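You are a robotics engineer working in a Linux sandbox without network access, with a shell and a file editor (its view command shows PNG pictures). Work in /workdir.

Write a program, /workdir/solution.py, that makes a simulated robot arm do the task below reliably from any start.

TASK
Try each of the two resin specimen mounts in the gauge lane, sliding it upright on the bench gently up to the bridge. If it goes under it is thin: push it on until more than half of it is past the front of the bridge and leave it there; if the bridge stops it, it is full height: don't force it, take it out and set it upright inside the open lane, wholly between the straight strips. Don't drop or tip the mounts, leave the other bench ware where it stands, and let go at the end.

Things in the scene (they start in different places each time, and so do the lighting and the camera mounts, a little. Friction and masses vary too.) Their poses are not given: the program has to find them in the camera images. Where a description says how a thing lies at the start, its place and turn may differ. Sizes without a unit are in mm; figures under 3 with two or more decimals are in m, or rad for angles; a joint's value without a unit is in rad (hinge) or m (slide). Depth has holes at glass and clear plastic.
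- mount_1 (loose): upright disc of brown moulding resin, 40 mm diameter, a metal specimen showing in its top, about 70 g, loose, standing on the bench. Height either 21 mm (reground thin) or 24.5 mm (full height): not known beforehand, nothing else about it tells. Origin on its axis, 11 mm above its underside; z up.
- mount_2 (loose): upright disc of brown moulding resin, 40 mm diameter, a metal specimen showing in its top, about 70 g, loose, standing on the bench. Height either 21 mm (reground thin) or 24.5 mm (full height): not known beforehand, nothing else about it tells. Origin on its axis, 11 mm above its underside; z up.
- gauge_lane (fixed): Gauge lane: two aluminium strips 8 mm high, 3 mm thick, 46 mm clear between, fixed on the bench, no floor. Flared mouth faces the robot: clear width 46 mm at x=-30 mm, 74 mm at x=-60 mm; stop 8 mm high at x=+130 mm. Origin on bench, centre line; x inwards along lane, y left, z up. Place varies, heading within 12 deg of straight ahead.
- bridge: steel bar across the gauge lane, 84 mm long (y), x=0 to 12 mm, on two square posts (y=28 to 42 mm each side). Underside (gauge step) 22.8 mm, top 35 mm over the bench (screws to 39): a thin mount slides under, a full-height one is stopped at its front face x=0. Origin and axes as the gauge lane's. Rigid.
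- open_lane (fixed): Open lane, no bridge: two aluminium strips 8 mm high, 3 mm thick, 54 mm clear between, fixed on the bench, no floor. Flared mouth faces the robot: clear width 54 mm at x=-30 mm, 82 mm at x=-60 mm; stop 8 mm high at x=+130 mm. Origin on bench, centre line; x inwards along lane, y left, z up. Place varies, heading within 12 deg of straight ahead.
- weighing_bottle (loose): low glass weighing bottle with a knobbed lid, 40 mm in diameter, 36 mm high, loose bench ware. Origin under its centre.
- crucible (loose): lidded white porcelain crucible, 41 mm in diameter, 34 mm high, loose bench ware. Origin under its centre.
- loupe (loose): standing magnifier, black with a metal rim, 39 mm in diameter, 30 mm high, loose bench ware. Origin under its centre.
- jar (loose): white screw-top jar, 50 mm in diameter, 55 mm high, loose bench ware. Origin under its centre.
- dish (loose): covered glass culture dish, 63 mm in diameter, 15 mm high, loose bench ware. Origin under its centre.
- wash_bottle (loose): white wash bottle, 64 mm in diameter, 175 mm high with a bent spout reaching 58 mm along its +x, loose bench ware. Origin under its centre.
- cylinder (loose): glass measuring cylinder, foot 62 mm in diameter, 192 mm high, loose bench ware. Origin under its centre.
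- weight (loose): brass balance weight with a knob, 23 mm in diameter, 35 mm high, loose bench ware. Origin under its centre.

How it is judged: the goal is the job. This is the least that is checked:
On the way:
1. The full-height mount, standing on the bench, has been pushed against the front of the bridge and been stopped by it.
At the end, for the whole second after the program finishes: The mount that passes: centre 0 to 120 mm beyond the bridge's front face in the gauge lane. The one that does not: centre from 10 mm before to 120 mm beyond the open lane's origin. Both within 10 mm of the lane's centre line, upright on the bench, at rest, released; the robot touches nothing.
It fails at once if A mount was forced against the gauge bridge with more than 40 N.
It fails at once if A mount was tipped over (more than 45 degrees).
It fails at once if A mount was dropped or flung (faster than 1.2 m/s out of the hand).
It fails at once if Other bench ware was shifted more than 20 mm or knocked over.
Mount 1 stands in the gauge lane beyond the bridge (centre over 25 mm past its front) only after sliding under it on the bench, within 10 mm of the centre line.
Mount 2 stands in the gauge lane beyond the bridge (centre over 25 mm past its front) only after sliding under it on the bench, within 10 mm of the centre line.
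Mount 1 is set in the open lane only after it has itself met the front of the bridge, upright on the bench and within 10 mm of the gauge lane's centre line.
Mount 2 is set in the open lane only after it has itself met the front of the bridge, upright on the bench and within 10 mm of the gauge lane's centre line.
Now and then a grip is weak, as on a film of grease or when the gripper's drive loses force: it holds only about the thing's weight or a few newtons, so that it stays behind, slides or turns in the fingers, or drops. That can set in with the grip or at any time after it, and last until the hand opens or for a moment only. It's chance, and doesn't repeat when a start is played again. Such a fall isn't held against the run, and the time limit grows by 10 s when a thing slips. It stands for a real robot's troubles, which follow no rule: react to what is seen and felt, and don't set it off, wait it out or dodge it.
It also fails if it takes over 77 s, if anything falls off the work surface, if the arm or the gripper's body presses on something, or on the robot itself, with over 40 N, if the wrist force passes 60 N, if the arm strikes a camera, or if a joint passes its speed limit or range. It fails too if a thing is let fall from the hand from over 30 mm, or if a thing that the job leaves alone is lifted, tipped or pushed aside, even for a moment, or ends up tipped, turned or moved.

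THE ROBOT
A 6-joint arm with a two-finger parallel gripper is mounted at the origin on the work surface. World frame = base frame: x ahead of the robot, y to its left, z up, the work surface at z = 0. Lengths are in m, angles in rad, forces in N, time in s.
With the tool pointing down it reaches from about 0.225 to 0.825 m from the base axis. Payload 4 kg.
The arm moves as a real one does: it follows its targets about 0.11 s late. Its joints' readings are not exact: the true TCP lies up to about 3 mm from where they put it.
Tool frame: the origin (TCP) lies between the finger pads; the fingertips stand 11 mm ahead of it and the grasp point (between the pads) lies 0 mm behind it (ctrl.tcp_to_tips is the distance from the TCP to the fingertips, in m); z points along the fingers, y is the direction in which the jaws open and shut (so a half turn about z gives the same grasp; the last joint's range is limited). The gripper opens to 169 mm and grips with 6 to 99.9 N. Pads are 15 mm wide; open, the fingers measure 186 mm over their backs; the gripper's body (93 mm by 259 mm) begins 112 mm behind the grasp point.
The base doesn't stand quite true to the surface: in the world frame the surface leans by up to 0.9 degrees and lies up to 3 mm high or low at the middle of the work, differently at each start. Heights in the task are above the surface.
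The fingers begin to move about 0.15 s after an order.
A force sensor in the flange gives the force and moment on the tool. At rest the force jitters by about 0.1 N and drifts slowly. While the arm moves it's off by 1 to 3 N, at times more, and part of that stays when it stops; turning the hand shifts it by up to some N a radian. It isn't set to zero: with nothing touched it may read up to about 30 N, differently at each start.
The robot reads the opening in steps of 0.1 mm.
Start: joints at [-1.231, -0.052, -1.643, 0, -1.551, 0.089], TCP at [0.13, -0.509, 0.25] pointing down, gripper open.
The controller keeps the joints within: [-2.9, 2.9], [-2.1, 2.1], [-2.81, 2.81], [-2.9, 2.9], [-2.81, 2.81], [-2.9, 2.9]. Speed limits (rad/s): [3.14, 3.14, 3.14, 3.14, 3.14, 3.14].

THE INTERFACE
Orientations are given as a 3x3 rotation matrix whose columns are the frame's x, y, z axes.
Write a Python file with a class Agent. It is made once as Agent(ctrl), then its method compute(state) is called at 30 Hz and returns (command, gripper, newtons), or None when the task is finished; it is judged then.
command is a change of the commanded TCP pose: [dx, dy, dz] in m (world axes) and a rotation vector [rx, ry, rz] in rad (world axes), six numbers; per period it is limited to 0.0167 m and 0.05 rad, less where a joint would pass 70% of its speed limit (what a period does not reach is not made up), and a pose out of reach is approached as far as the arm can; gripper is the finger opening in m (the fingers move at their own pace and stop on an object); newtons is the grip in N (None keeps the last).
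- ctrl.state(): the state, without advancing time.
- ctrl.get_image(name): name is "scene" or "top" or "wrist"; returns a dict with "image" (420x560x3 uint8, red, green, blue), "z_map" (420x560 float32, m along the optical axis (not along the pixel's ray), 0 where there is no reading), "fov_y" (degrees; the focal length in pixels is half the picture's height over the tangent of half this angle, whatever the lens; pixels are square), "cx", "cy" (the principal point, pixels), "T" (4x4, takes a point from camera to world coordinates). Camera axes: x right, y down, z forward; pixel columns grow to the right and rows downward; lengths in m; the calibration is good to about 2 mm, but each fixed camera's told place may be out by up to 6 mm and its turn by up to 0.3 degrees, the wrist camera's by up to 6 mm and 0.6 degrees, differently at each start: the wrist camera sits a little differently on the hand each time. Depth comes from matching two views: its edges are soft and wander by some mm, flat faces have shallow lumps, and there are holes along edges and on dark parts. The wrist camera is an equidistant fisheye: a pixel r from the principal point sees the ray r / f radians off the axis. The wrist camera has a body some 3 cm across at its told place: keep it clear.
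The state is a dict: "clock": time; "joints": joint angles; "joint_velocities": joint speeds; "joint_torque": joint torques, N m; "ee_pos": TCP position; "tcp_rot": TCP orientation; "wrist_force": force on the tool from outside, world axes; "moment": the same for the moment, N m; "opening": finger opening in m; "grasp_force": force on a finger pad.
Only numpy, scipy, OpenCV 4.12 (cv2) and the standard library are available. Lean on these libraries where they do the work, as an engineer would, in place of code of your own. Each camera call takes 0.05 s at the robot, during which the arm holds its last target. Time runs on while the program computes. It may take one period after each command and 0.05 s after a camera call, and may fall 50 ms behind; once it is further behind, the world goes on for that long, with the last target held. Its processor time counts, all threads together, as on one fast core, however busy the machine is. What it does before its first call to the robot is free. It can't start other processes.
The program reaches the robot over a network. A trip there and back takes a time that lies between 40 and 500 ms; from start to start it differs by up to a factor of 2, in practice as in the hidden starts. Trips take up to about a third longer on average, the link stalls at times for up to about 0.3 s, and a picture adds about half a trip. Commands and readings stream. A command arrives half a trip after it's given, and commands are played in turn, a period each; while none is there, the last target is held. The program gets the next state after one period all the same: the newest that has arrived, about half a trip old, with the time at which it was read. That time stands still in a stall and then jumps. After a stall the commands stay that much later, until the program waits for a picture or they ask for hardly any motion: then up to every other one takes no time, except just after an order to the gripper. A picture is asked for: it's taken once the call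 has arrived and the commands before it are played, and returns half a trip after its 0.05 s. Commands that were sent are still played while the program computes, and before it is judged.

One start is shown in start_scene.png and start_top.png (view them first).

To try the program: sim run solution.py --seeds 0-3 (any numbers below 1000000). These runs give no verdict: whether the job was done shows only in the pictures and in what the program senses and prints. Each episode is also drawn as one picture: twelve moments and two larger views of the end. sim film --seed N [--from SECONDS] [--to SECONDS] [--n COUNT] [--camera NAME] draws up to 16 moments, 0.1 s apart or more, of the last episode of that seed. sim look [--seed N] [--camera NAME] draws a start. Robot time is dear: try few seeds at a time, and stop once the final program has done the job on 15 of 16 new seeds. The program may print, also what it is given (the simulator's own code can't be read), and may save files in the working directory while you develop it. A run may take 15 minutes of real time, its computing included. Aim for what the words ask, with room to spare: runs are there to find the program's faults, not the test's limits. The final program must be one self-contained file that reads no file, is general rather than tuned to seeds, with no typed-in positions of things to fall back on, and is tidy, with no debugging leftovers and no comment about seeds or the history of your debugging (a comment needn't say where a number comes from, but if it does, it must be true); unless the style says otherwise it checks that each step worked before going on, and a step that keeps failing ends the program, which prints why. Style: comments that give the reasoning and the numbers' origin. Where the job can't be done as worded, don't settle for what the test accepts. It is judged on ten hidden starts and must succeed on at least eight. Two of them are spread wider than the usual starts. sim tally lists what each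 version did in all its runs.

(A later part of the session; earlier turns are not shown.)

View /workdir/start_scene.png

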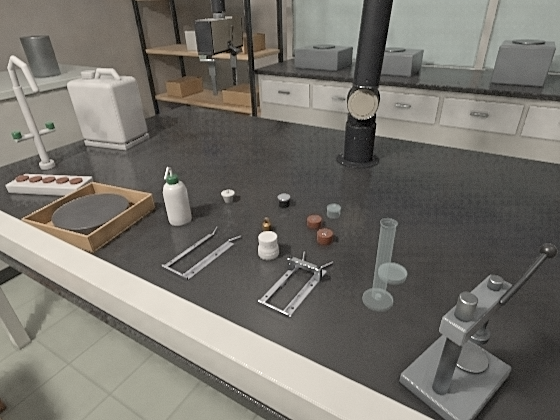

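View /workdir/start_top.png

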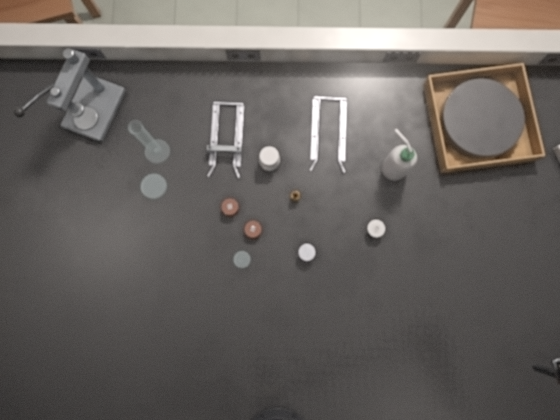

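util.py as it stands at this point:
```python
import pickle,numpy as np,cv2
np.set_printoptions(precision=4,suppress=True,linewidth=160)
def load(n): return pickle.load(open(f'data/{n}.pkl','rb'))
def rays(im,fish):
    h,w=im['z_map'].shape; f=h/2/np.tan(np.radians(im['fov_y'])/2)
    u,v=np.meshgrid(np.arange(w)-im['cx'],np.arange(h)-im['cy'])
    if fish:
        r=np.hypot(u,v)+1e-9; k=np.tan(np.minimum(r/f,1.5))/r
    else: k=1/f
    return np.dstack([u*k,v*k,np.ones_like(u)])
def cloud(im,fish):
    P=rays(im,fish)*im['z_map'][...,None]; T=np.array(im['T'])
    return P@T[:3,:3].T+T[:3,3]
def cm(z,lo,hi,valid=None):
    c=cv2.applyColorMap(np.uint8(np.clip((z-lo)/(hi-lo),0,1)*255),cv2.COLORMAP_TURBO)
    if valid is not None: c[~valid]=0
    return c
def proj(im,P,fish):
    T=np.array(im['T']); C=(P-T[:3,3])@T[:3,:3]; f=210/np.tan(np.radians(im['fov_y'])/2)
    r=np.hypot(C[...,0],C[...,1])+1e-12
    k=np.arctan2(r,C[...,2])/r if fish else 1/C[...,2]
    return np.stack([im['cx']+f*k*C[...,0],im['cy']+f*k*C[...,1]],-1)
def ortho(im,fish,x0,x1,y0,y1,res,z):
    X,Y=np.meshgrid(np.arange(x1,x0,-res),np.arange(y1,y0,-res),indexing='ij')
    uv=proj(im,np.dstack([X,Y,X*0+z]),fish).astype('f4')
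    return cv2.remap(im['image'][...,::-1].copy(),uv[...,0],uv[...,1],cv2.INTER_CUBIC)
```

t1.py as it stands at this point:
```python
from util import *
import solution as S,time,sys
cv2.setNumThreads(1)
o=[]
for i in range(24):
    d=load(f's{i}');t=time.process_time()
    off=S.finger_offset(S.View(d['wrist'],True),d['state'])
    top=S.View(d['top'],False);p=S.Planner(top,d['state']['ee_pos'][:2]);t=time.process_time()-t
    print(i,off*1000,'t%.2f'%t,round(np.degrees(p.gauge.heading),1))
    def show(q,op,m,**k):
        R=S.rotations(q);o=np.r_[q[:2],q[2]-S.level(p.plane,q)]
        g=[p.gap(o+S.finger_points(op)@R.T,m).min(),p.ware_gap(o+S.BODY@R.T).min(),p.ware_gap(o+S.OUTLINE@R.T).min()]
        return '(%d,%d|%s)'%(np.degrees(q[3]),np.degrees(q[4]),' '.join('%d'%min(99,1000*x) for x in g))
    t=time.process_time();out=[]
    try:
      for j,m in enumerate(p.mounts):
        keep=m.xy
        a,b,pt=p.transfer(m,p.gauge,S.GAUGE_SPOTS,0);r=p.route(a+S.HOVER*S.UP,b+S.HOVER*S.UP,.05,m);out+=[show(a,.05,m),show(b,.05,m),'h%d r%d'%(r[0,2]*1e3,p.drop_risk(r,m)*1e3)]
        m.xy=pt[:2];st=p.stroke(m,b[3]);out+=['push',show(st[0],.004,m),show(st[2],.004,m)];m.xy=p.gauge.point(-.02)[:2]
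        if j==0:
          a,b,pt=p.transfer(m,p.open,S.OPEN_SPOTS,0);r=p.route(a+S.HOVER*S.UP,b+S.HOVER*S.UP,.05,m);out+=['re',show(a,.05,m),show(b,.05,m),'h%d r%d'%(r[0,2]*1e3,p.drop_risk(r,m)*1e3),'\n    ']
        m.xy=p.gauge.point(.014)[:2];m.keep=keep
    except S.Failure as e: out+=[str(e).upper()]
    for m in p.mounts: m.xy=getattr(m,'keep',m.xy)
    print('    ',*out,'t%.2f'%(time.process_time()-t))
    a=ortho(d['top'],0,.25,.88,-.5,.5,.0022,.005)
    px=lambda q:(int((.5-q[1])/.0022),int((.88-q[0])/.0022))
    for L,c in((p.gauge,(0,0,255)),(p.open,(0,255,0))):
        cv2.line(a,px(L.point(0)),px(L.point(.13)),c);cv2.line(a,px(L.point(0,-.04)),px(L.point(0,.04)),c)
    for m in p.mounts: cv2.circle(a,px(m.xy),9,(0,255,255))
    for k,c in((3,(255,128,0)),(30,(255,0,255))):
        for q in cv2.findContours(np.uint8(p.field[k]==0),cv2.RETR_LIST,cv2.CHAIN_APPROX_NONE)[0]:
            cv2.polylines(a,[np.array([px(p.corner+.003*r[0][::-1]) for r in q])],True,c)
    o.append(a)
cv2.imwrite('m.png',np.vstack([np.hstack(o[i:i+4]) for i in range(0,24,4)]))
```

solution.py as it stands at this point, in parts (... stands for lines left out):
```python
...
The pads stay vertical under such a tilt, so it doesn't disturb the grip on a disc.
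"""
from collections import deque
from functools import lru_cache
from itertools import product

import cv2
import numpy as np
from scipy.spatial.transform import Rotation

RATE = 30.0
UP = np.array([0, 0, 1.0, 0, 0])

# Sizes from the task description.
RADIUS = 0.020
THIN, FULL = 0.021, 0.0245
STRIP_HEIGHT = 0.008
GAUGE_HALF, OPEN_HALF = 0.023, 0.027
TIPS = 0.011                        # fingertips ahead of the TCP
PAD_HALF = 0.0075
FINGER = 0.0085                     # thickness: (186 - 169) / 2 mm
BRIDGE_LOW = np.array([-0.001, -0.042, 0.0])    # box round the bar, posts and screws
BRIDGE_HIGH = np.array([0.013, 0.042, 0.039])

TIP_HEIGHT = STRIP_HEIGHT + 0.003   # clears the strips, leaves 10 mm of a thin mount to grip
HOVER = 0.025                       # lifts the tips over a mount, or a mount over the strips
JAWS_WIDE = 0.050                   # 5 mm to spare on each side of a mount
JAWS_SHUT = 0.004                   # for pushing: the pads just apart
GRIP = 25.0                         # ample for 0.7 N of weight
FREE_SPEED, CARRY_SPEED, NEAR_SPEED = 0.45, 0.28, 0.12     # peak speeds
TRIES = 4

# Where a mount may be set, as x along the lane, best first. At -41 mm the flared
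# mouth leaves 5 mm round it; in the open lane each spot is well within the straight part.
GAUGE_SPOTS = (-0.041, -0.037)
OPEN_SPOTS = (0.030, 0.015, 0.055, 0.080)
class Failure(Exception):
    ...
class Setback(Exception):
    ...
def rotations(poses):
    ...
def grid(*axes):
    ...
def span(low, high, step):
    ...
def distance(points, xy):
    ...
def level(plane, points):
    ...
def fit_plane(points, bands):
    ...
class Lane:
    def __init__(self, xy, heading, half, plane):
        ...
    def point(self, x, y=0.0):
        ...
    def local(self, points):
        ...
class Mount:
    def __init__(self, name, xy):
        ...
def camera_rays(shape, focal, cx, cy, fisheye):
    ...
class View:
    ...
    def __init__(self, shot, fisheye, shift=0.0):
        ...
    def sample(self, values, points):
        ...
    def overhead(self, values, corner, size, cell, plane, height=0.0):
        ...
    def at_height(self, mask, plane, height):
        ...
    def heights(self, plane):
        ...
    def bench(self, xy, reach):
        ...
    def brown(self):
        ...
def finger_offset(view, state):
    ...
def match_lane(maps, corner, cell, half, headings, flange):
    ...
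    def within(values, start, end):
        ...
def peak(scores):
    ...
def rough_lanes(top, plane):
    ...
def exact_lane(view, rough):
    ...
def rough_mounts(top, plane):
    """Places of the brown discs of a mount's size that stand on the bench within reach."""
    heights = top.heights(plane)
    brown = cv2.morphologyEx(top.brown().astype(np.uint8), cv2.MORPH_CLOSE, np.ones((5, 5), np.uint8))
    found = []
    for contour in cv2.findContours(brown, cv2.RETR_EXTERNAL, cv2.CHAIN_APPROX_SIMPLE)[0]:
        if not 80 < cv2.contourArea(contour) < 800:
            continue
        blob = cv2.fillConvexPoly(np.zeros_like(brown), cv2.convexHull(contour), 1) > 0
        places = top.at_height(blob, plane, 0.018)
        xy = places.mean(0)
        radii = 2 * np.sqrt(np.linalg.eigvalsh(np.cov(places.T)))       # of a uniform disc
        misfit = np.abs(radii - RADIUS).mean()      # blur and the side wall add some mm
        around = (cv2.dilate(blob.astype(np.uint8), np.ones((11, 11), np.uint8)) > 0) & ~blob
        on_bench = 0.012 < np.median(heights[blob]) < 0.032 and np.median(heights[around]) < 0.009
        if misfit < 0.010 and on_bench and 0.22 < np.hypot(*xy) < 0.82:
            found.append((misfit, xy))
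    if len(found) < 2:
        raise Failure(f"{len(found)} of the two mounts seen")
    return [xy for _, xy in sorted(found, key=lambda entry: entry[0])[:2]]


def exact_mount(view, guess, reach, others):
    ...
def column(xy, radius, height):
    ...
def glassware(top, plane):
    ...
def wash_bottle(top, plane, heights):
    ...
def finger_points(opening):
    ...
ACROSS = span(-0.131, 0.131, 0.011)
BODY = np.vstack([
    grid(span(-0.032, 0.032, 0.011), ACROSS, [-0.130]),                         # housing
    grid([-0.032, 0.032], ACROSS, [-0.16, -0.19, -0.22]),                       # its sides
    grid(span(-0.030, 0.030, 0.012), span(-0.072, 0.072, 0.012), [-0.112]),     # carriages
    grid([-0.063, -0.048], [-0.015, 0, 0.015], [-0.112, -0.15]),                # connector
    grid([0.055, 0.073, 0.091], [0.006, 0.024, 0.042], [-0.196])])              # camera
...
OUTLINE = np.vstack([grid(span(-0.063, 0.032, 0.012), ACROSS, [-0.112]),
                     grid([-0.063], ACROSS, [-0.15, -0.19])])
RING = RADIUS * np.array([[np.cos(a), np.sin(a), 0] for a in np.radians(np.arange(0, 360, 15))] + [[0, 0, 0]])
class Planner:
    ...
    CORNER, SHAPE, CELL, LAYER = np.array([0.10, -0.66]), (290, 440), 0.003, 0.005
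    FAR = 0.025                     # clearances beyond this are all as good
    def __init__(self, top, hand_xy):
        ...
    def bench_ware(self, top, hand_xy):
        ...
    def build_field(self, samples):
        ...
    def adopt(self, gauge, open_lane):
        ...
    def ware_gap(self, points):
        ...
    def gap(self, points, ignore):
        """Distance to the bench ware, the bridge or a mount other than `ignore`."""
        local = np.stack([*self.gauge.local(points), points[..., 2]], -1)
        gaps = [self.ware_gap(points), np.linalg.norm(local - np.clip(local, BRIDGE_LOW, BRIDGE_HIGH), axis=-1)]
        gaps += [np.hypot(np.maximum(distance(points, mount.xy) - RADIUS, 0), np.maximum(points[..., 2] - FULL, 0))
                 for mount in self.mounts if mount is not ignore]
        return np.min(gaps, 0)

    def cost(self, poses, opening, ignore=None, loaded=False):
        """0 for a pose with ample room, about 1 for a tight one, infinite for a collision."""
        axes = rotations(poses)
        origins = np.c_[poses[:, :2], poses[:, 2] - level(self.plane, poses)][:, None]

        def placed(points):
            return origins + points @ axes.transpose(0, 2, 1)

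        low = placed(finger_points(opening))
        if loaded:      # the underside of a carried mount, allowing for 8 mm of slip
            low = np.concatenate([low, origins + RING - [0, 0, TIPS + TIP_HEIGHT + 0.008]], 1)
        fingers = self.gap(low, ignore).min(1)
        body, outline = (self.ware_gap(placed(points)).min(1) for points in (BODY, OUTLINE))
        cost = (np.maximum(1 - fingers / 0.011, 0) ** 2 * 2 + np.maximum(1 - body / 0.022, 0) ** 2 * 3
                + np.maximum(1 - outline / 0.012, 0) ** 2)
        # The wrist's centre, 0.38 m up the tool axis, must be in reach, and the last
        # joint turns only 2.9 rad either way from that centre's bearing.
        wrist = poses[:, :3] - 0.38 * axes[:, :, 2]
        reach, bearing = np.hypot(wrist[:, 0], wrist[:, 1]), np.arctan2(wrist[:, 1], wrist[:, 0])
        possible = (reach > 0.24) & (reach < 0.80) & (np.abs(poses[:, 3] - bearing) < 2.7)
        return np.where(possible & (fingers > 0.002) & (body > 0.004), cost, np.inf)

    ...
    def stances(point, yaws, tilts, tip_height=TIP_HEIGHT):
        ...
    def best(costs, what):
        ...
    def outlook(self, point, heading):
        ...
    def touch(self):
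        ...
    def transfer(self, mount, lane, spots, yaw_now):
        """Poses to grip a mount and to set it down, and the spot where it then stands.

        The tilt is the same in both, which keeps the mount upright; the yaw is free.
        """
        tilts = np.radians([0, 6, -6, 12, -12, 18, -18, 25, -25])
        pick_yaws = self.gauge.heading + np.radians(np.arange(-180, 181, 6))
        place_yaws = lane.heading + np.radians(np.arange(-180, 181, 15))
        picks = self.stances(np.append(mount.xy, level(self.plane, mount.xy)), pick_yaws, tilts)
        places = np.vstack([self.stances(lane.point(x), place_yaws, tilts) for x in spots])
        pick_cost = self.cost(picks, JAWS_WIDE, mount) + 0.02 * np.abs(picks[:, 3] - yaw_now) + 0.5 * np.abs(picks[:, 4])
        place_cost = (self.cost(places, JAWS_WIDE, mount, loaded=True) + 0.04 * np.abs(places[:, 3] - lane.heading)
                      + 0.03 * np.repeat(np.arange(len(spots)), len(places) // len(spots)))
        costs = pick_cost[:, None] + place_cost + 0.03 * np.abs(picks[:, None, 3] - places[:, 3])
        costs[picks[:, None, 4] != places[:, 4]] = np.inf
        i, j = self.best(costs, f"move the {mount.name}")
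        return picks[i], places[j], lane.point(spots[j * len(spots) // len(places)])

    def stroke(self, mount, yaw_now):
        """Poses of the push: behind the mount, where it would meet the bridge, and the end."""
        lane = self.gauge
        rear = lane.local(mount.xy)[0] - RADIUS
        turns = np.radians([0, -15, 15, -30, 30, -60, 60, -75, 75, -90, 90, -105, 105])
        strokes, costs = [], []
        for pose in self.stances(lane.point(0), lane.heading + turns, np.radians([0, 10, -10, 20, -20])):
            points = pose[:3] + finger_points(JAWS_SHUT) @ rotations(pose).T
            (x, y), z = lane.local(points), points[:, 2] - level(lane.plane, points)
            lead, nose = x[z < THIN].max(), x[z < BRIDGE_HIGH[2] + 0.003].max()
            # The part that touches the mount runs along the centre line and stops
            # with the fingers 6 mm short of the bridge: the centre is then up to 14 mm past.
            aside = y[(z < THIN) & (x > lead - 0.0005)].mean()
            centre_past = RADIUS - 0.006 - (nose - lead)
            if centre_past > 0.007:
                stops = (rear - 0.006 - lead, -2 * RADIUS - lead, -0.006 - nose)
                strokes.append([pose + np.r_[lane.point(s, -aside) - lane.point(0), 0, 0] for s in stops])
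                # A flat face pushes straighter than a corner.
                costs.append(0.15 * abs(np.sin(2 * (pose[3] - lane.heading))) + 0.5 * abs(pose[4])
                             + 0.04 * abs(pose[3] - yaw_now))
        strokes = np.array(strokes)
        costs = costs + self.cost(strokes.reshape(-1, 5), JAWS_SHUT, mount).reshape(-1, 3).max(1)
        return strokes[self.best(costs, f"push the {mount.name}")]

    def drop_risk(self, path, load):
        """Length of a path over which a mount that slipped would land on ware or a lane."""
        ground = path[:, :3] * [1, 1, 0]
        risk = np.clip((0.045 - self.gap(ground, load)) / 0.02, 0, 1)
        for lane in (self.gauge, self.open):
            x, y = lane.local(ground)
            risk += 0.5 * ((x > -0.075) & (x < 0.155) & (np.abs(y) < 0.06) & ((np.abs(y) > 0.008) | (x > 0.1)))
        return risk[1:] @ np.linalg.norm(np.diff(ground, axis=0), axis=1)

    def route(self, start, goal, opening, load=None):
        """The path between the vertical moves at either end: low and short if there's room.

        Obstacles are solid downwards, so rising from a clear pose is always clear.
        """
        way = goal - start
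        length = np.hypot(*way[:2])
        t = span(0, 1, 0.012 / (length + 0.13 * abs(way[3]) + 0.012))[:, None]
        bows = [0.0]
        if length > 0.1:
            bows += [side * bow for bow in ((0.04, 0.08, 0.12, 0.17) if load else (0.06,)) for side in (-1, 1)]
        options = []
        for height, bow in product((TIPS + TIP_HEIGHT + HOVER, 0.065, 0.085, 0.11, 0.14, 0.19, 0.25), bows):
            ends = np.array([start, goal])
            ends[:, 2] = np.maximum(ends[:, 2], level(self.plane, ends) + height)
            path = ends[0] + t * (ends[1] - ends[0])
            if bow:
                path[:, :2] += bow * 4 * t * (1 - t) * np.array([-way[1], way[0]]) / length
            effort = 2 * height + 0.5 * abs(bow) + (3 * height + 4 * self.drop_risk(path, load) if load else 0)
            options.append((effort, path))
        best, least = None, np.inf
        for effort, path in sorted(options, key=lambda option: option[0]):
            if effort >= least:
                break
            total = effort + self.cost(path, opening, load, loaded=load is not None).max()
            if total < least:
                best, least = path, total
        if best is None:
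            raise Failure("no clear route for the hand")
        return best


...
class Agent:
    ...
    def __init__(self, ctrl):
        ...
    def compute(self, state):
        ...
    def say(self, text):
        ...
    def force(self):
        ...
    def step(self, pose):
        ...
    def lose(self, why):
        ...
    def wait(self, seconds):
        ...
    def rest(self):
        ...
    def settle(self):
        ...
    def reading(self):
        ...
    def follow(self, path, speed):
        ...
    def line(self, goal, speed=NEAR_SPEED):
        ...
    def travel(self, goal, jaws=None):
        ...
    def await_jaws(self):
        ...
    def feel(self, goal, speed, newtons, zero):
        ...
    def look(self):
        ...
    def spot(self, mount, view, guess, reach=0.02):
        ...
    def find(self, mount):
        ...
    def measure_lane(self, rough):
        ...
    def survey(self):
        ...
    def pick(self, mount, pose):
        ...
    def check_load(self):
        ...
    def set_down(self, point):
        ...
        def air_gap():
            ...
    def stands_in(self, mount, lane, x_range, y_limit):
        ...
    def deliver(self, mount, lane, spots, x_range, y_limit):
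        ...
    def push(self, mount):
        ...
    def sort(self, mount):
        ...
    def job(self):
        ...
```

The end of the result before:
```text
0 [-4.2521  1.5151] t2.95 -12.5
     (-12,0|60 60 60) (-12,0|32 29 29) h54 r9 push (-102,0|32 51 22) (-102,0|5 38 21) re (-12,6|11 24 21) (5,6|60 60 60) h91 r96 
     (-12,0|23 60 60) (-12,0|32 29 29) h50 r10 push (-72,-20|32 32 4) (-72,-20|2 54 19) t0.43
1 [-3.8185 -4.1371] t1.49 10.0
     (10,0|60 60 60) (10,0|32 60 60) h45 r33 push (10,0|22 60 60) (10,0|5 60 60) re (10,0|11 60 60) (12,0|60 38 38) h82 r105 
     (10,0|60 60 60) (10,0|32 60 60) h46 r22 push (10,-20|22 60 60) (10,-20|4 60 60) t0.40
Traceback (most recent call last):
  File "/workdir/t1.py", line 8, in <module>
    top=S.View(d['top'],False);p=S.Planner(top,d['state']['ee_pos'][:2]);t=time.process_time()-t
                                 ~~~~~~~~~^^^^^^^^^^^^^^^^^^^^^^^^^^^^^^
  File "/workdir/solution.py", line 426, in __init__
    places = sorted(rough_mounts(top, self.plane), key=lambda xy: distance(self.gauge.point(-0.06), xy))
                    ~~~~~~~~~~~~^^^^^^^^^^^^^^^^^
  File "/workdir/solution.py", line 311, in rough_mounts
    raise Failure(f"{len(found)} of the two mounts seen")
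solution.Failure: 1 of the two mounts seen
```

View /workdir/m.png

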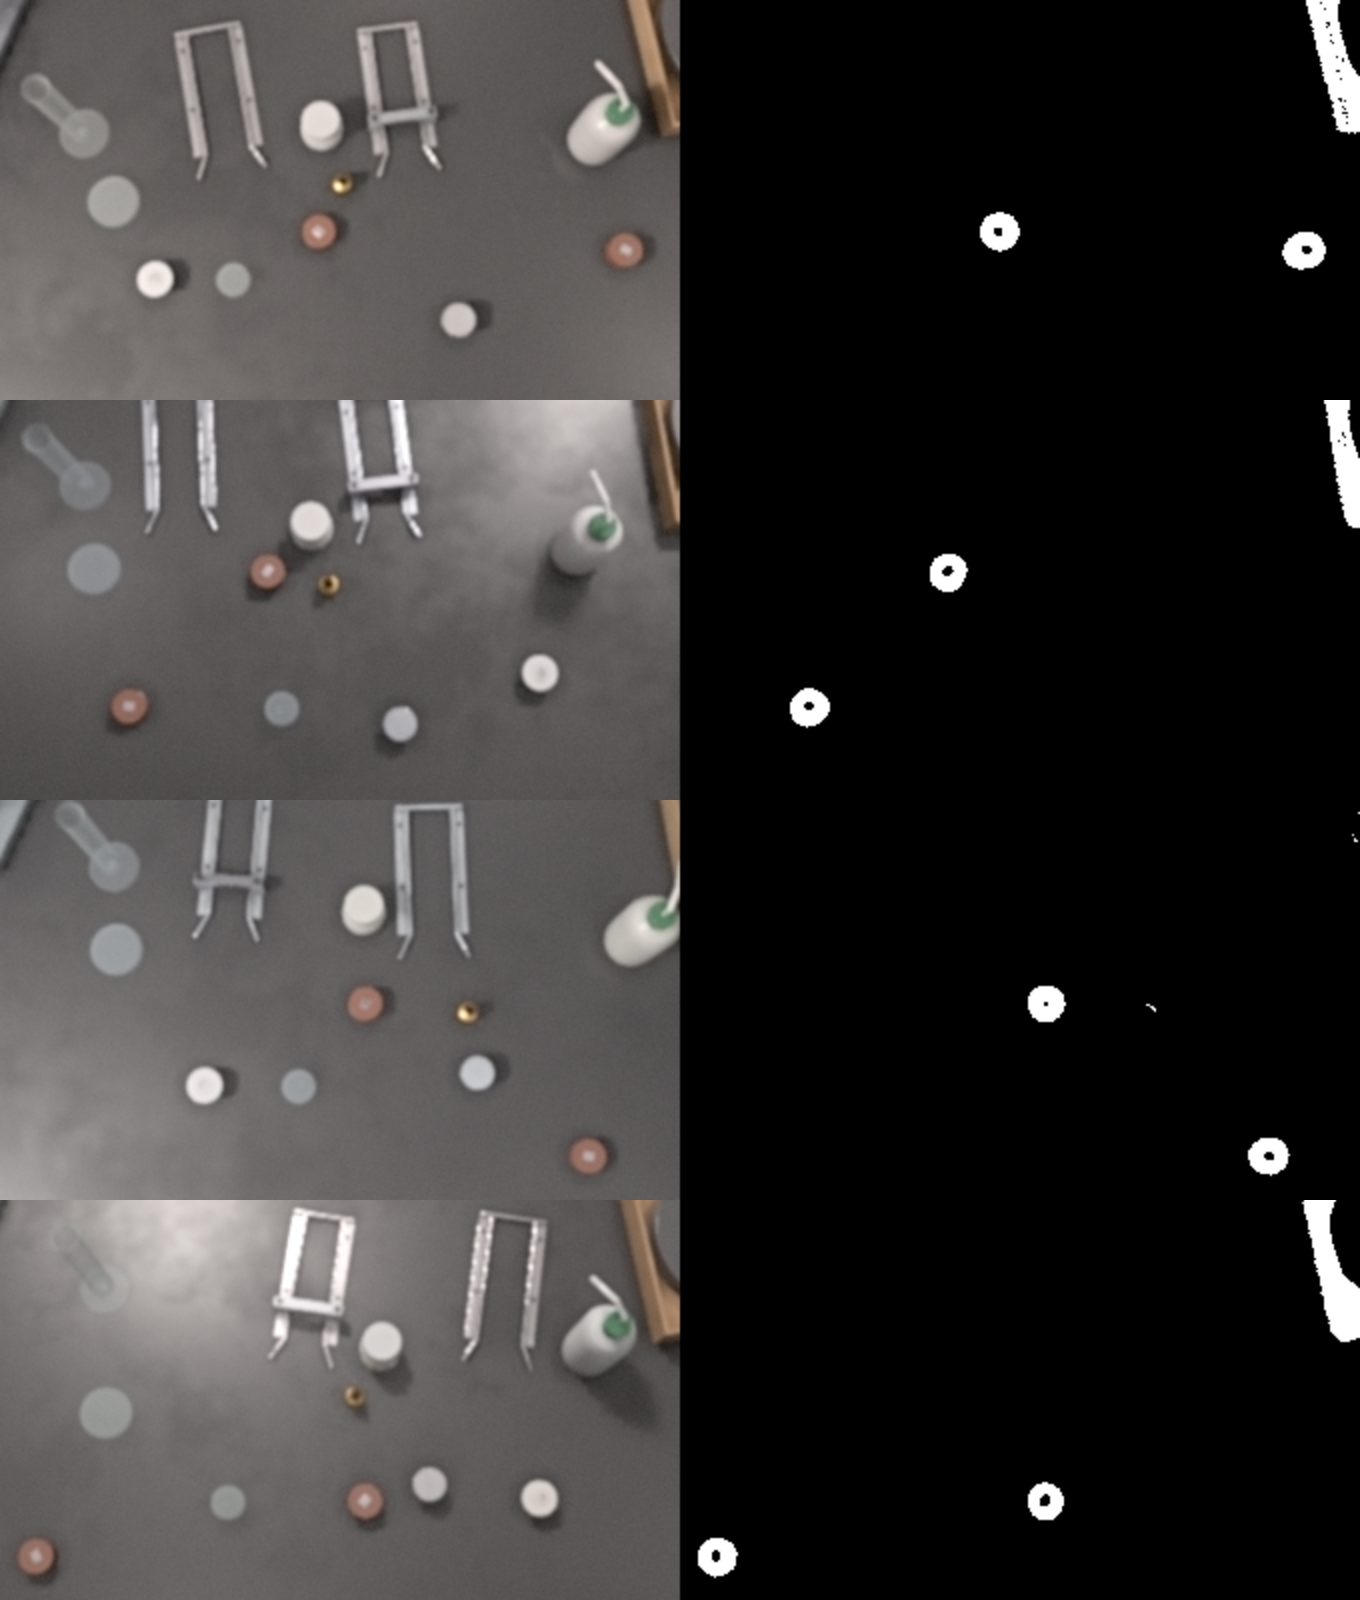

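```bash
cd /workdir; python3 - <<'E'
s=open('solution.py').read()
def rep(a,b):
    global s
    assert s.count(a)==1,(a,s.count(a)); s=s.replace(a,b)
rep("""        on_bench = 0.012 < np.median(heights[blob]) < 0.032 and np.median(heights[around]) < 0.009
""","""        on_bench = 0.011 < np.percentile(heights[blob], 85) < 0.034 and np.median(heights[around]) < 0.009
""")
rep("import numpy as np\n","import numpy as np\nfrom scipy import ndimage, sparse\nfrom scipy.sparse.csgraph import dijkstra\n")
rep("a mount other than `ignore`","a mount not in `ignore`")
rep("if mount is not ignore]","if mount not in ignore]")
rep("def cost(self, poses, opening, ignore=None, loaded=False):","def cost(self, poses, opening, ignore=(), loaded=False, room=0.011):")
rep("1 - fingers / 0.011","1 - fingers / room")
rep("self.cost(picks, JAWS_WIDE, mount) + 0.02 * np.abs(picks[:, 3] - yaw_now) + 0.5 * np.abs(picks[:, 4])",
 "(self.cost(picks, JAWS_WIDE, [mount]) + 0.02 * np.abs(picks[:, 3] - yaw_now)\n                     + 0.5 * np.abs(picks[:, 4]))")
rep("self.cost(places, JAWS_WIDE, mount, loaded","self.cost(places, JAWS_WIDE, [mount], loaded")
rep("""        costs = costs + self.cost(strokes.reshape(-1, 5), JAWS_SHUT, mount).reshape(-1, 3).max(1)
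""","""        ahead = [other for other in self.mounts if distance(lane.point(0), other.xy) < 0.06]    # these give way
        costs = costs + self.cost(strokes.reshape(-1, 5), JAWS_SHUT, ahead).reshape(-1, 3).max(1)
""")
a=s.index("    def drop_risk");b=s.index("        best, least = None")
s=s[:a]+'''    def drop_risk(self, xy, load):
        """0 where a mount that slipped would land on bare bench, 1 or more over ware."""
        ground = np.c_[xy, np.zeros(len(xy))]
        risk = np.clip((0.048 - self.gap(ground, [load])) / 0.015, 0, 2)
        for lane in (self.gauge, self.open):
            x, y = lane.local(ground)
            half = 0.006 + np.maximum(-0.03 - x, 0) / 2     # room for its centre between the strips
            risk += 0.5 * ((x > -0.08) & (x < 0.155) & (np.abs(y) < 0.06) & ((np.abs(y) > half) | (x > 0.1)))
        return risk

    def detour(self, start, goal, load):
        """A smooth track over as much bare bench as possible, by Dijkstra on a 7 mm grid."""
        low, high = np.minimum(start, goal) - 0.13, np.maximum(start, goal) + 0.13
        xs, ys = span(max(low[0], 0.26), high[0], 0.007), span(low[1], high[1], 0.007)
        nodes, index = grid(xs, ys), np.arange(len(xs) * len(ys)).reshape(len(xs), len(ys))
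        toll = 1 + 6 * self.drop_risk(nodes, load)
        links = [(index[:-1], index[1:]), (index[:, :-1], index[:, 1:]),
                 (index[:-1, :-1], index[1:, 1:]), (index[:-1, 1:], index[1:, :-1])]
        a, b = (np.concatenate([link[end].ravel() for link in links]) for end in (0, 1))
        weights = (toll[a] + toll[b]) * np.linalg.norm(nodes[a] - nodes[b], axis=1)
        graph = sparse.csr_matrix((weights, (a, b)), shape=(len(nodes),) * 2)
        first, last = (np.argmin(distance(nodes, xy)) for xy in (start, goal))
        towards = dijkstra(graph, directed=False, indices=last, return_predecessors=True)[1]
        chain = [first]
        while chain[-1] != last:
            chain.append(towards[chain[-1]])
        track = np.vstack([start, nodes[chain[1:-1]], goal])
        # Mirroring through the end points keeps them in place under the smoothing.
        padded = np.pad(track, ((10, 10), (0, 0)), "reflect", reflect_type="odd")
        return ndimage.gaussian_filter1d(padded, 2.5, axis=0)[10:-10]

    def route(self, start, goal, opening, load=None):
        """The path between the vertical moves at either end: low and short if there's room.

        Obstacles are solid downwards, so rising from a clear pose is always clear.
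        """
        tracks = [np.array([start[:2], goal[:2]])]
        way = goal[:2] - start[:2]
        if np.hypot(*way) > 0.06:
            t = np.linspace(0, 1, 30)[:, None]
            aside = 4 * t * (1 - t) * np.array([-way[1], way[0]]) / np.hypot(*way)
            tracks += [start[:2] + t * way + bow * aside for bow in (-0.05, 0.05)]
            if load:
                tracks.append(self.detour(start[:2], goal[:2], load))
        options = []
        for track in tracks:
            along = np.r_[0, np.cumsum(np.linalg.norm(np.diff(track, axis=0), axis=1) + 1e-9)]
            # Samples so close that no point of the hand moves over 10 mm between them.
            t = span(0, 1, 0.01 / (along[-1] + 0.13 * np.abs(goal[3:] - start[3:]).sum() + 0.01))
            xy = np.transpose([np.interp(t * along[-1], along, track[:, i]) for i in (0, 1)])
            effort = along[-1] * (0.5 + (4 * self.drop_risk(xy, load).mean() if load else 0))
            for height in (TIPS + TIP_HEIGHT + HOVER, 0.065, 0.085, 0.11, 0.14, 0.19, 0.25):
                ends = np.array([start, goal])
                ends[:, 2] = np.maximum(ends[:, 2], level(self.plane, ends) + height)
                path = ends[0] + t[:, None] * (ends[1] - ends[0])
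                path[:, :2] = xy
                options.append((effort + (5 if load else 2) * height, path))
'''+s[b:]
rep("""            total = effort + self.cost(path, opening, load, loaded=load is not None).max()
""","""            # More room is asked for in motion, as the arm lags and cuts corners.
            costs = self.cost(path, opening, [load], loaded=load is not None, room=0.016)
            total = effort + costs.max() + 2 * costs.mean()
""")
rep("0.45, 0.28, 0.12","0.45, 0.24, 0.12")
open('solution.py','w').write(s)
s=open('t1.py').read()
s=s.replace("@R.T,m)","@R.T,p.mounts if op<.01 else [m])").replace("p.drop_risk(r,m)*1e3","RK(r,m)").replace("    t=time.process_time();out=[]","""    RS=[]
    def RK(r,m):
        RS.append(r);return p.drop_risk(r[:,:2],m).mean()*np.linalg.norm(np.diff(r[:,:2],axis=0),axis=1).sum()*1e3
    t=time.process_time();out=[]""").replace("    o.append(a)","    for r in RS: cv2.polylines(a,[np.array([px(q) for q in r])],False,(255,255,255) if r[0,2]<.06 else (0,128,255))\n    o.append(a)")
open('t1.py','w').write(s)
E
rm m.png; OMP_NUM_THREADS=1 python3 t1.py
```

View /workdir/m.png

```text
0 [-4.2521  1.5151] t1.43 -12.5
     (-12,0|60 60 60) (-12,0|32 29 29) h54 r4 push (-102,0|32 51 22) (-102,0|5 38 21) re (-12,6|11 24 21) (5,6|60 60 60) h91 r62 
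     (-12,0|23 60 60) (-12,0|32 29 29) h50 r11 push (-102,0|32 51 22) (-102,0|5 38 21) t0.44
1 [-3.8185 -4.1371] t0.81 10.0
     (10,0|60 60 60) (10,0|32 60 60) h45 r24 push (10,0|22 60 60) (10,0|5 60 60) re (10,0|11 60 60) (12,0|60 38 38) h82 r85 
     (10,0|60 60 60) (10,0|32 60 60) h46 r15 push (10,0|22 60 60) (10,0|5 60 60) t0.43
2 [-5.6366  1.0484] t0.64 -10.0
     (-10,0|47 60 60) (-10,0|32 37 37) h51 r18 push (-100,0|34 60 34) (-100,0|5 53 35) re (-10,6|11 31 28) (-10,6|60 60 60) h92 r77 
     (-10,0|60 60 60) (-10,0|32 37 37) h49 r18 push (-100,0|34 60 34) (-100,0|5 53 35) t0.42
3 [-1.2873  0.0988] t0.31 2.5
     (2,0|34 60 60) (2,0|32 25 25) h48 r4 push (2,0|60 38 34) (2,0|4 25 25) re (2,0|11 25 27) (-37,0|60 43 13) h114 r67 
     (2,0|60 60 60) (2,0|32 25 25) h50 r10 push (2,0|60 38 34) (2,0|4 25 25) t0.41
4 [-0.2534 -0.1363] t0.31 -10.0
     (-10,0|39 60 60) (-10,0|32 60 60) h49 r4 push (-10,0|60 60 60) (-10,0|5 60 60) re (-10,0|11 60 60) (-7,0|34 60 60) h86 r84 
     (-10,0|31 60 60) (-10,0|32 60 60) h50 r28 push (-10,0|60 60 60) (-10,0|5 60 60) t0.42
5 [2.9975 1.5872] t0.31 -5.0
     (-11,0|24 21 18) (-50,0|10 20 18) h74 r69 push (-95,0|60 60 60) (-95,0|5 60 60) NO ROOM FOR THE HAND TO MOVE THE FIRST MOUNT t0.36
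6 [-2.1824  1.6734] t0.84 -2.5
     (-2,0|44 60 60) (-2,0|31 48 48) h49 r4 push (-2,0|54 54 54) (-2,0|4 48 48) re (-2,0|11 48 48) (-2,0|52 37 22) h85 r37 
     (-2,0|22 60 60) (-2,0|31 48 48) h88 r108 push (-2,0|54 54 54) (-2,0|4 48 48) t0.44
7 [-2.3616 -1.4088] t0.32 -5.0
     (-11,0|28 22 20) (-5,0|32 60 60) h45 r4 push (-5,0|60 60 60) (-5,0|5 60 60) re (-5,0|11 60 60) (37,0|60 45 45) h85 r251 
     (-5,0|48 60 60) (-5,0|32 60 60) h66 r80 push (-5,0|60 60 60) (-5,0|5 60 60) t0.47
8 [-3.3697 -1.8376] t0.47 7.5
     (7,0|27 60 60) (7,0|32 60 60) h50 r4 push (7,0|60 60 60) (7,0|5 60 60) re (7,0|11 60 60) (42,0|60 45 20) h87 r44 
     (1,0|40 29 27) (7,0|32 60 60) h50 r19 push (7,0|60 60 60) (7,0|5 60 60) t0.43
9 [-0.9739  2.6482] t0.37 7.5
     (7,0|37 60 60) (7,0|32 60 60) h42 r4 push (7,0|60 60 60) (7,0|5 60 60) re (7,0|11 60 60) (10,0|60 24 22) h79 r49 
     (7,0|60 60 60) (7,0|32 60 60) h44 r10 push (7,0|60 60 60) (7,0|5 60 60) t0.41
10 [-4.7713 -3.888 ] t0.35 -7.5
     (-7,0|26 60 60) (-7,0|32 60 60) h50 r9 push (-7,0|60 60 60) (-7,0|5 60 60) re (-7,0|11 60 60) (7,0|48 60 50) h87 r51 
     (-7,0|60 60 60) (-7,0|32 60 60) h52 r9 push (-7,0|60 60 60) (-7,0|5 60 60) t0.44
11 [-6.0803  2.2392] t0.31 -10.0
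     (-10,0|20 60 60) (-10,0|32 60 60) h84 r84 push (-10,0|19 60 60) (-10,0|5 60 60) re (-10,0|11 60 60) (-40,0|38 23 21) h84 r61 
     (-10,0|29 60 60) (-10,0|32 60 60) h45 r40 push (-10,0|19 60 60) (-10,0|5 60 60) t0.36
12 [ 0.5536 -0.6371] t0.31 -7.5
     (-7,0|60 60 60) (-7,0|32 20 18) h45 r4 push (-7,0|60 37 32) (-7,0|5 20 17) re (-7,0|11 20 18) (-40,0|60 51 28) h110 r40 
     (-7,0|23 60 60) (-7,0|32 20 18) h44 r10 push (-7,0|60 37 32) (-7,0|5 20 17) t0.47
13 [-1.2623  3.386 ] t0.28 -5.0
     (-35,0|31 60 60) (-35,0|16 22 19) h49 r9 push (-95,0|60 60 60) (-95,0|5 60 60) re (-11,25|6 18 4) (-12,25|60 60 60) h85 r80 
     (-35,0|60 60 60) (-35,0|16 22 19) h49 r10 push (-95,0|60 60 60) (-95,0|5 60 60) t0.45
14 [-3.8122  1.238 ] t0.64 7.5
     (7,0|26 60 60) (7,0|31 60 60) h48 r17 push (7,0|58 60 60) (7,0|5 60 60) re (7,0|11 60 60) (-40,0|60 42 20) h87 r235 
     (7,0|60 60 60) (7,0|31 60 60) h46 r13 push (7,0|58 60 60) (7,0|5 60 60) t0.45
15 [-1.3759 -5.408 ] t0.31 -10.0
     (-10,0|24 60 60) (-10,0|32 60 60) h87 r89 push (-10,0|25 60 60) (-10,0|5 60 60) re (-10,0|11 60 60) (-2,0|60 55 45) h88 r149 
     (-10,0|51 60 60) (-10,0|32 60 60) h44 r26 push (-10,0|25 60 60) (-10,0|5 60 60) t0.42
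16 [-4.8011 -0.6946] t0.31 -2.5
     (-2,0|60 60 60) (-2,0|32 24 21) h51 r4 push (-92,0|60 48 42) (-92,0|5 44 42) re (-2,6|11 20 14) (7,6|60 60 60) h89 r80 
     (-2,0|60 60 60) (-2,0|32 24 21) h46 r21 push (-92,0|60 48 42) (-92,0|5 44 42) t0.42
17 [ 2.1554 -0.6131] t0.76 -2.5
     (9,0|60 60 60) (12,0|23 48 48) h47 r4 push (87,0|60 60 60) (87,0|5 60 60) re (-2,12|10 24 21) (2,12|24 60 60) h88 r52 
     (9,0|60 60 60) (12,0|23 48 48) h43 r10 push (87,0|60 60 60) (87,0|5 60 60) t0.42
18 [-4.6358  0.9062] t0.54 -10.0
     (-10,0|60 60 60) (-10,0|32 60 60) h48 r4 push (-10,0|60 60 60) (-10,0|5 60 60) re (-10,0|11 60 60) (-42,0|60 56 24) h113 r94 
     (-10,0|60 46 41) (-10,0|32 60 60) h46 r10 push (-10,0|60 60 60) (-10,0|5 60 60) t0.38
19 [-2.1918 -3.0327] t0.31 -10.0
     (-52,0|28 60 60) (-55,0|10 21 19) h60 r11 push (-100,0|52 42 40) (-100,0|5 42 40) re (-22,25|3 19 5) (0,25|39 60 60) h79 r73 
     (-52,0|60 60 60) (-55,0|10 21 19) h61 r18 push (-100,0|52 42 40) (-100,0|5 42 40) t0.40
20 [-1.5154  0.1254] t0.29 0.0
     (0,0|54 60 60) (0,0|32 60 56) h53 r4 push (0,0|60 60 60) (0,0|5 36 32) re (0,0|11 42 37) (10,0|60 60 60) h92 r59 
     (0,0|60 60 60) (0,0|32 60 56) h54 r9 push (0,0|60 60 60) (0,0|5 36 32) t0.46
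21 [0.1221 0.3968] t0.32 -10.0
     (-10,0|27 60 60) (-10,0|32 60 60) h51 r4 push (-10,0|56 60 60) (-10,0|5 60 60) re (-10,0|11 60 60) (-82,0|49 31 31) h86 r102 
     (-10,0|60 60 60) (-10,0|32 60 60) h50 r11 push (-10,0|56 60 60) (-10,0|5 60 60) t0.38
22 [-3.2821  0.9085] t0.33 2.5
     (2,0|19 60 60) (2,0|32 36 36) h51 r4 push (2,0|60 55 50) (2,0|4 34 34) re (2,0|11 32 32) (7,0|60 60 60) h89 r46 
     (2,0|24 60 60) (2,0|32 36 36) h50 r15 push (2,0|60 55 50) (2,0|4 34 34) t0.38
23 [-3.4862  0.6173] t0.74 -10.0
     (-10,0|28 34 34) (-10,0|32 60 60) h47 r4 push (-10,0|60 60 60) (-10,0|5 60 60) re (-10,0|11 60 60) (-22,0|60 36 32) h111 r111 
     (-10,0|48 60 60) (-10,0|32 60 60) h49 r18 push (-10,0|60 60 60) (-10,0|5 60 60) t0.52
```

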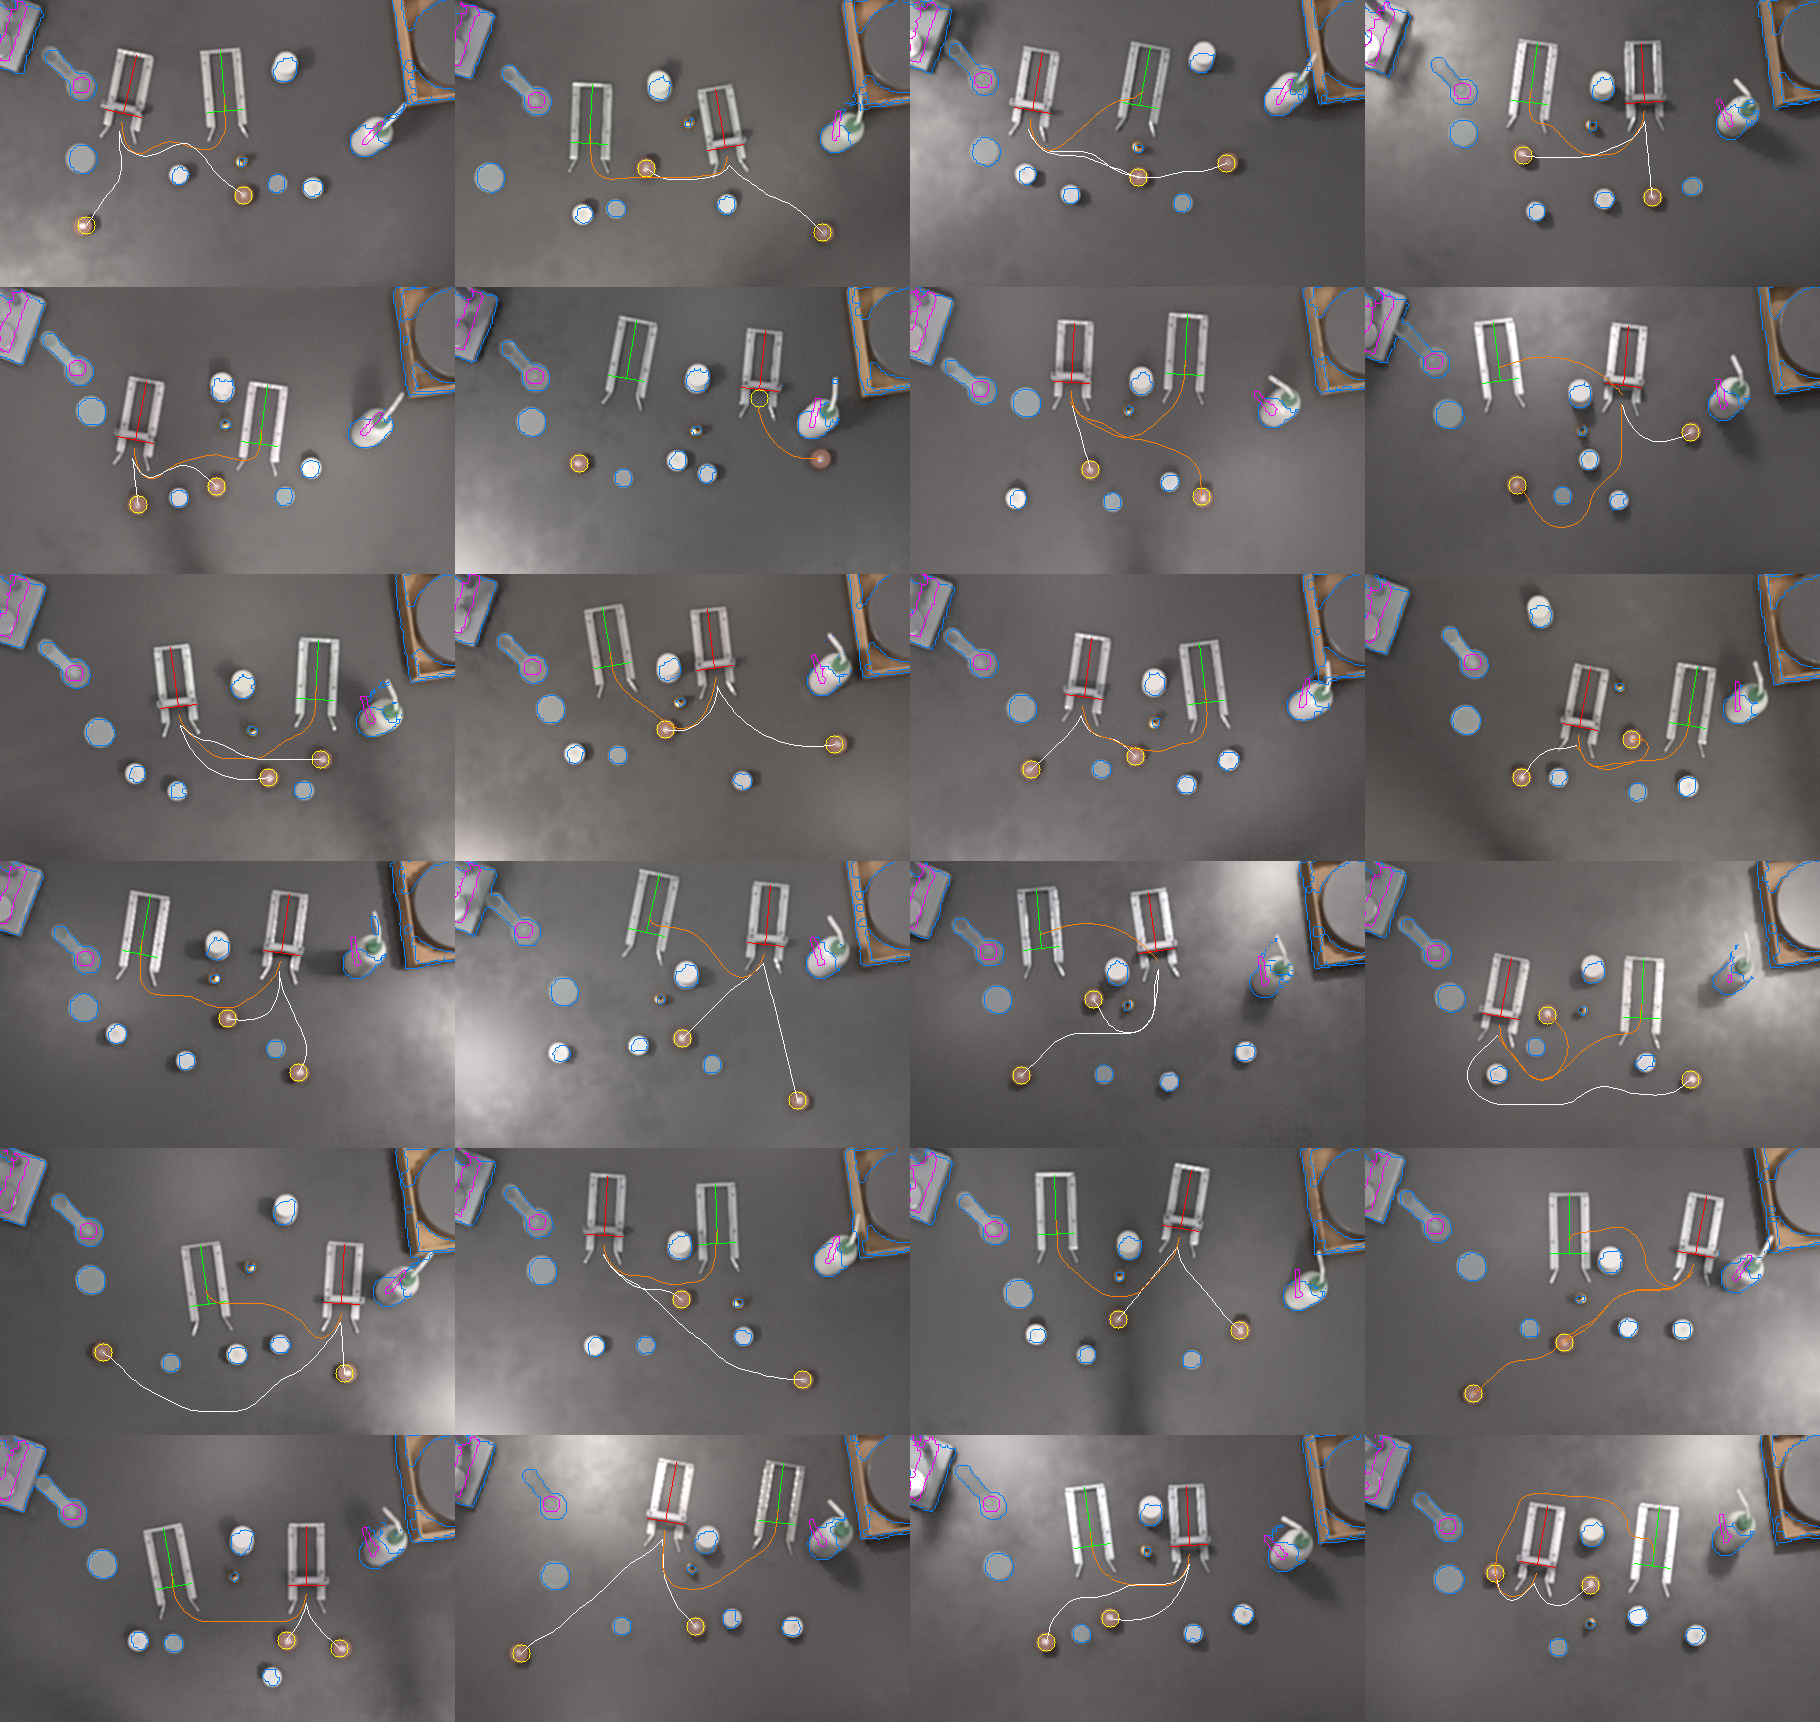

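```bash
cd /workdir; cat > t3.py <<'E'
from util import *
from scipy.optimize import least_squares
from scipy.spatial.transform import Rotation as Ro
log,im=load('probe');L=[l[4] for l in log[::5]]
q=np.array([s['joints'] for s in L]);P=np.array([s['ee_pos'] for s in L]);R=np.array([s['tcp_rot'] for s in L])
print(q.min(0),q.max(0))
def fk(p,q):
    h,a,b,c,e,f,g,k=p
    R1=Ro.from_euler('z',q[:,:1]);R2=R1*Ro.from_euler('y',q[:,1:2]);R3=R2*Ro.from_euler('y',-q[:,2:3]);R5=R3*Ro.from_euler('z',q[:,3:4])*Ro.from_euler('y',-q[:,4:5])
    return R1.apply([f,g,h])+R2.apply([0,0,a])+R3.apply([e,0,b])+R5.apply([k,0,c]),R5*Ro.from_euler('z',q[:,5:6])
r=least_squares(lambda p:(fk(p,q)[0]-P).ravel(),[.3,.4,.5,.38,0,0,0,0]);print(r.x,np.abs(r.fun).max())
print((fk(r.x,q)[1].inv()*Ro.from_matrix(R)).as_rotvec()[::30])
E
python3 t3.py
```

```text
[-1.2297 -0.1855 -2.0417 -0.0044 -1.6591 -1.9346] [ 0.1933  0.4454 -1.0355  0.0034 -1.0908  0.2   ]
[ 0.2352  0.4068  0.5443  0.3812 -0.0001 -0.0018 -0.0465 -0.0019] 0.0002472571573166049
[[ 0.     -0.      3.1416]
 [-0.     -0.      3.1416]
 [ 0.     -0.      3.1416]
 [ 0.      0.      3.1416]
 [ 0.     -0.      3.1416]
 [ 0.      0.      3.1416]]
```

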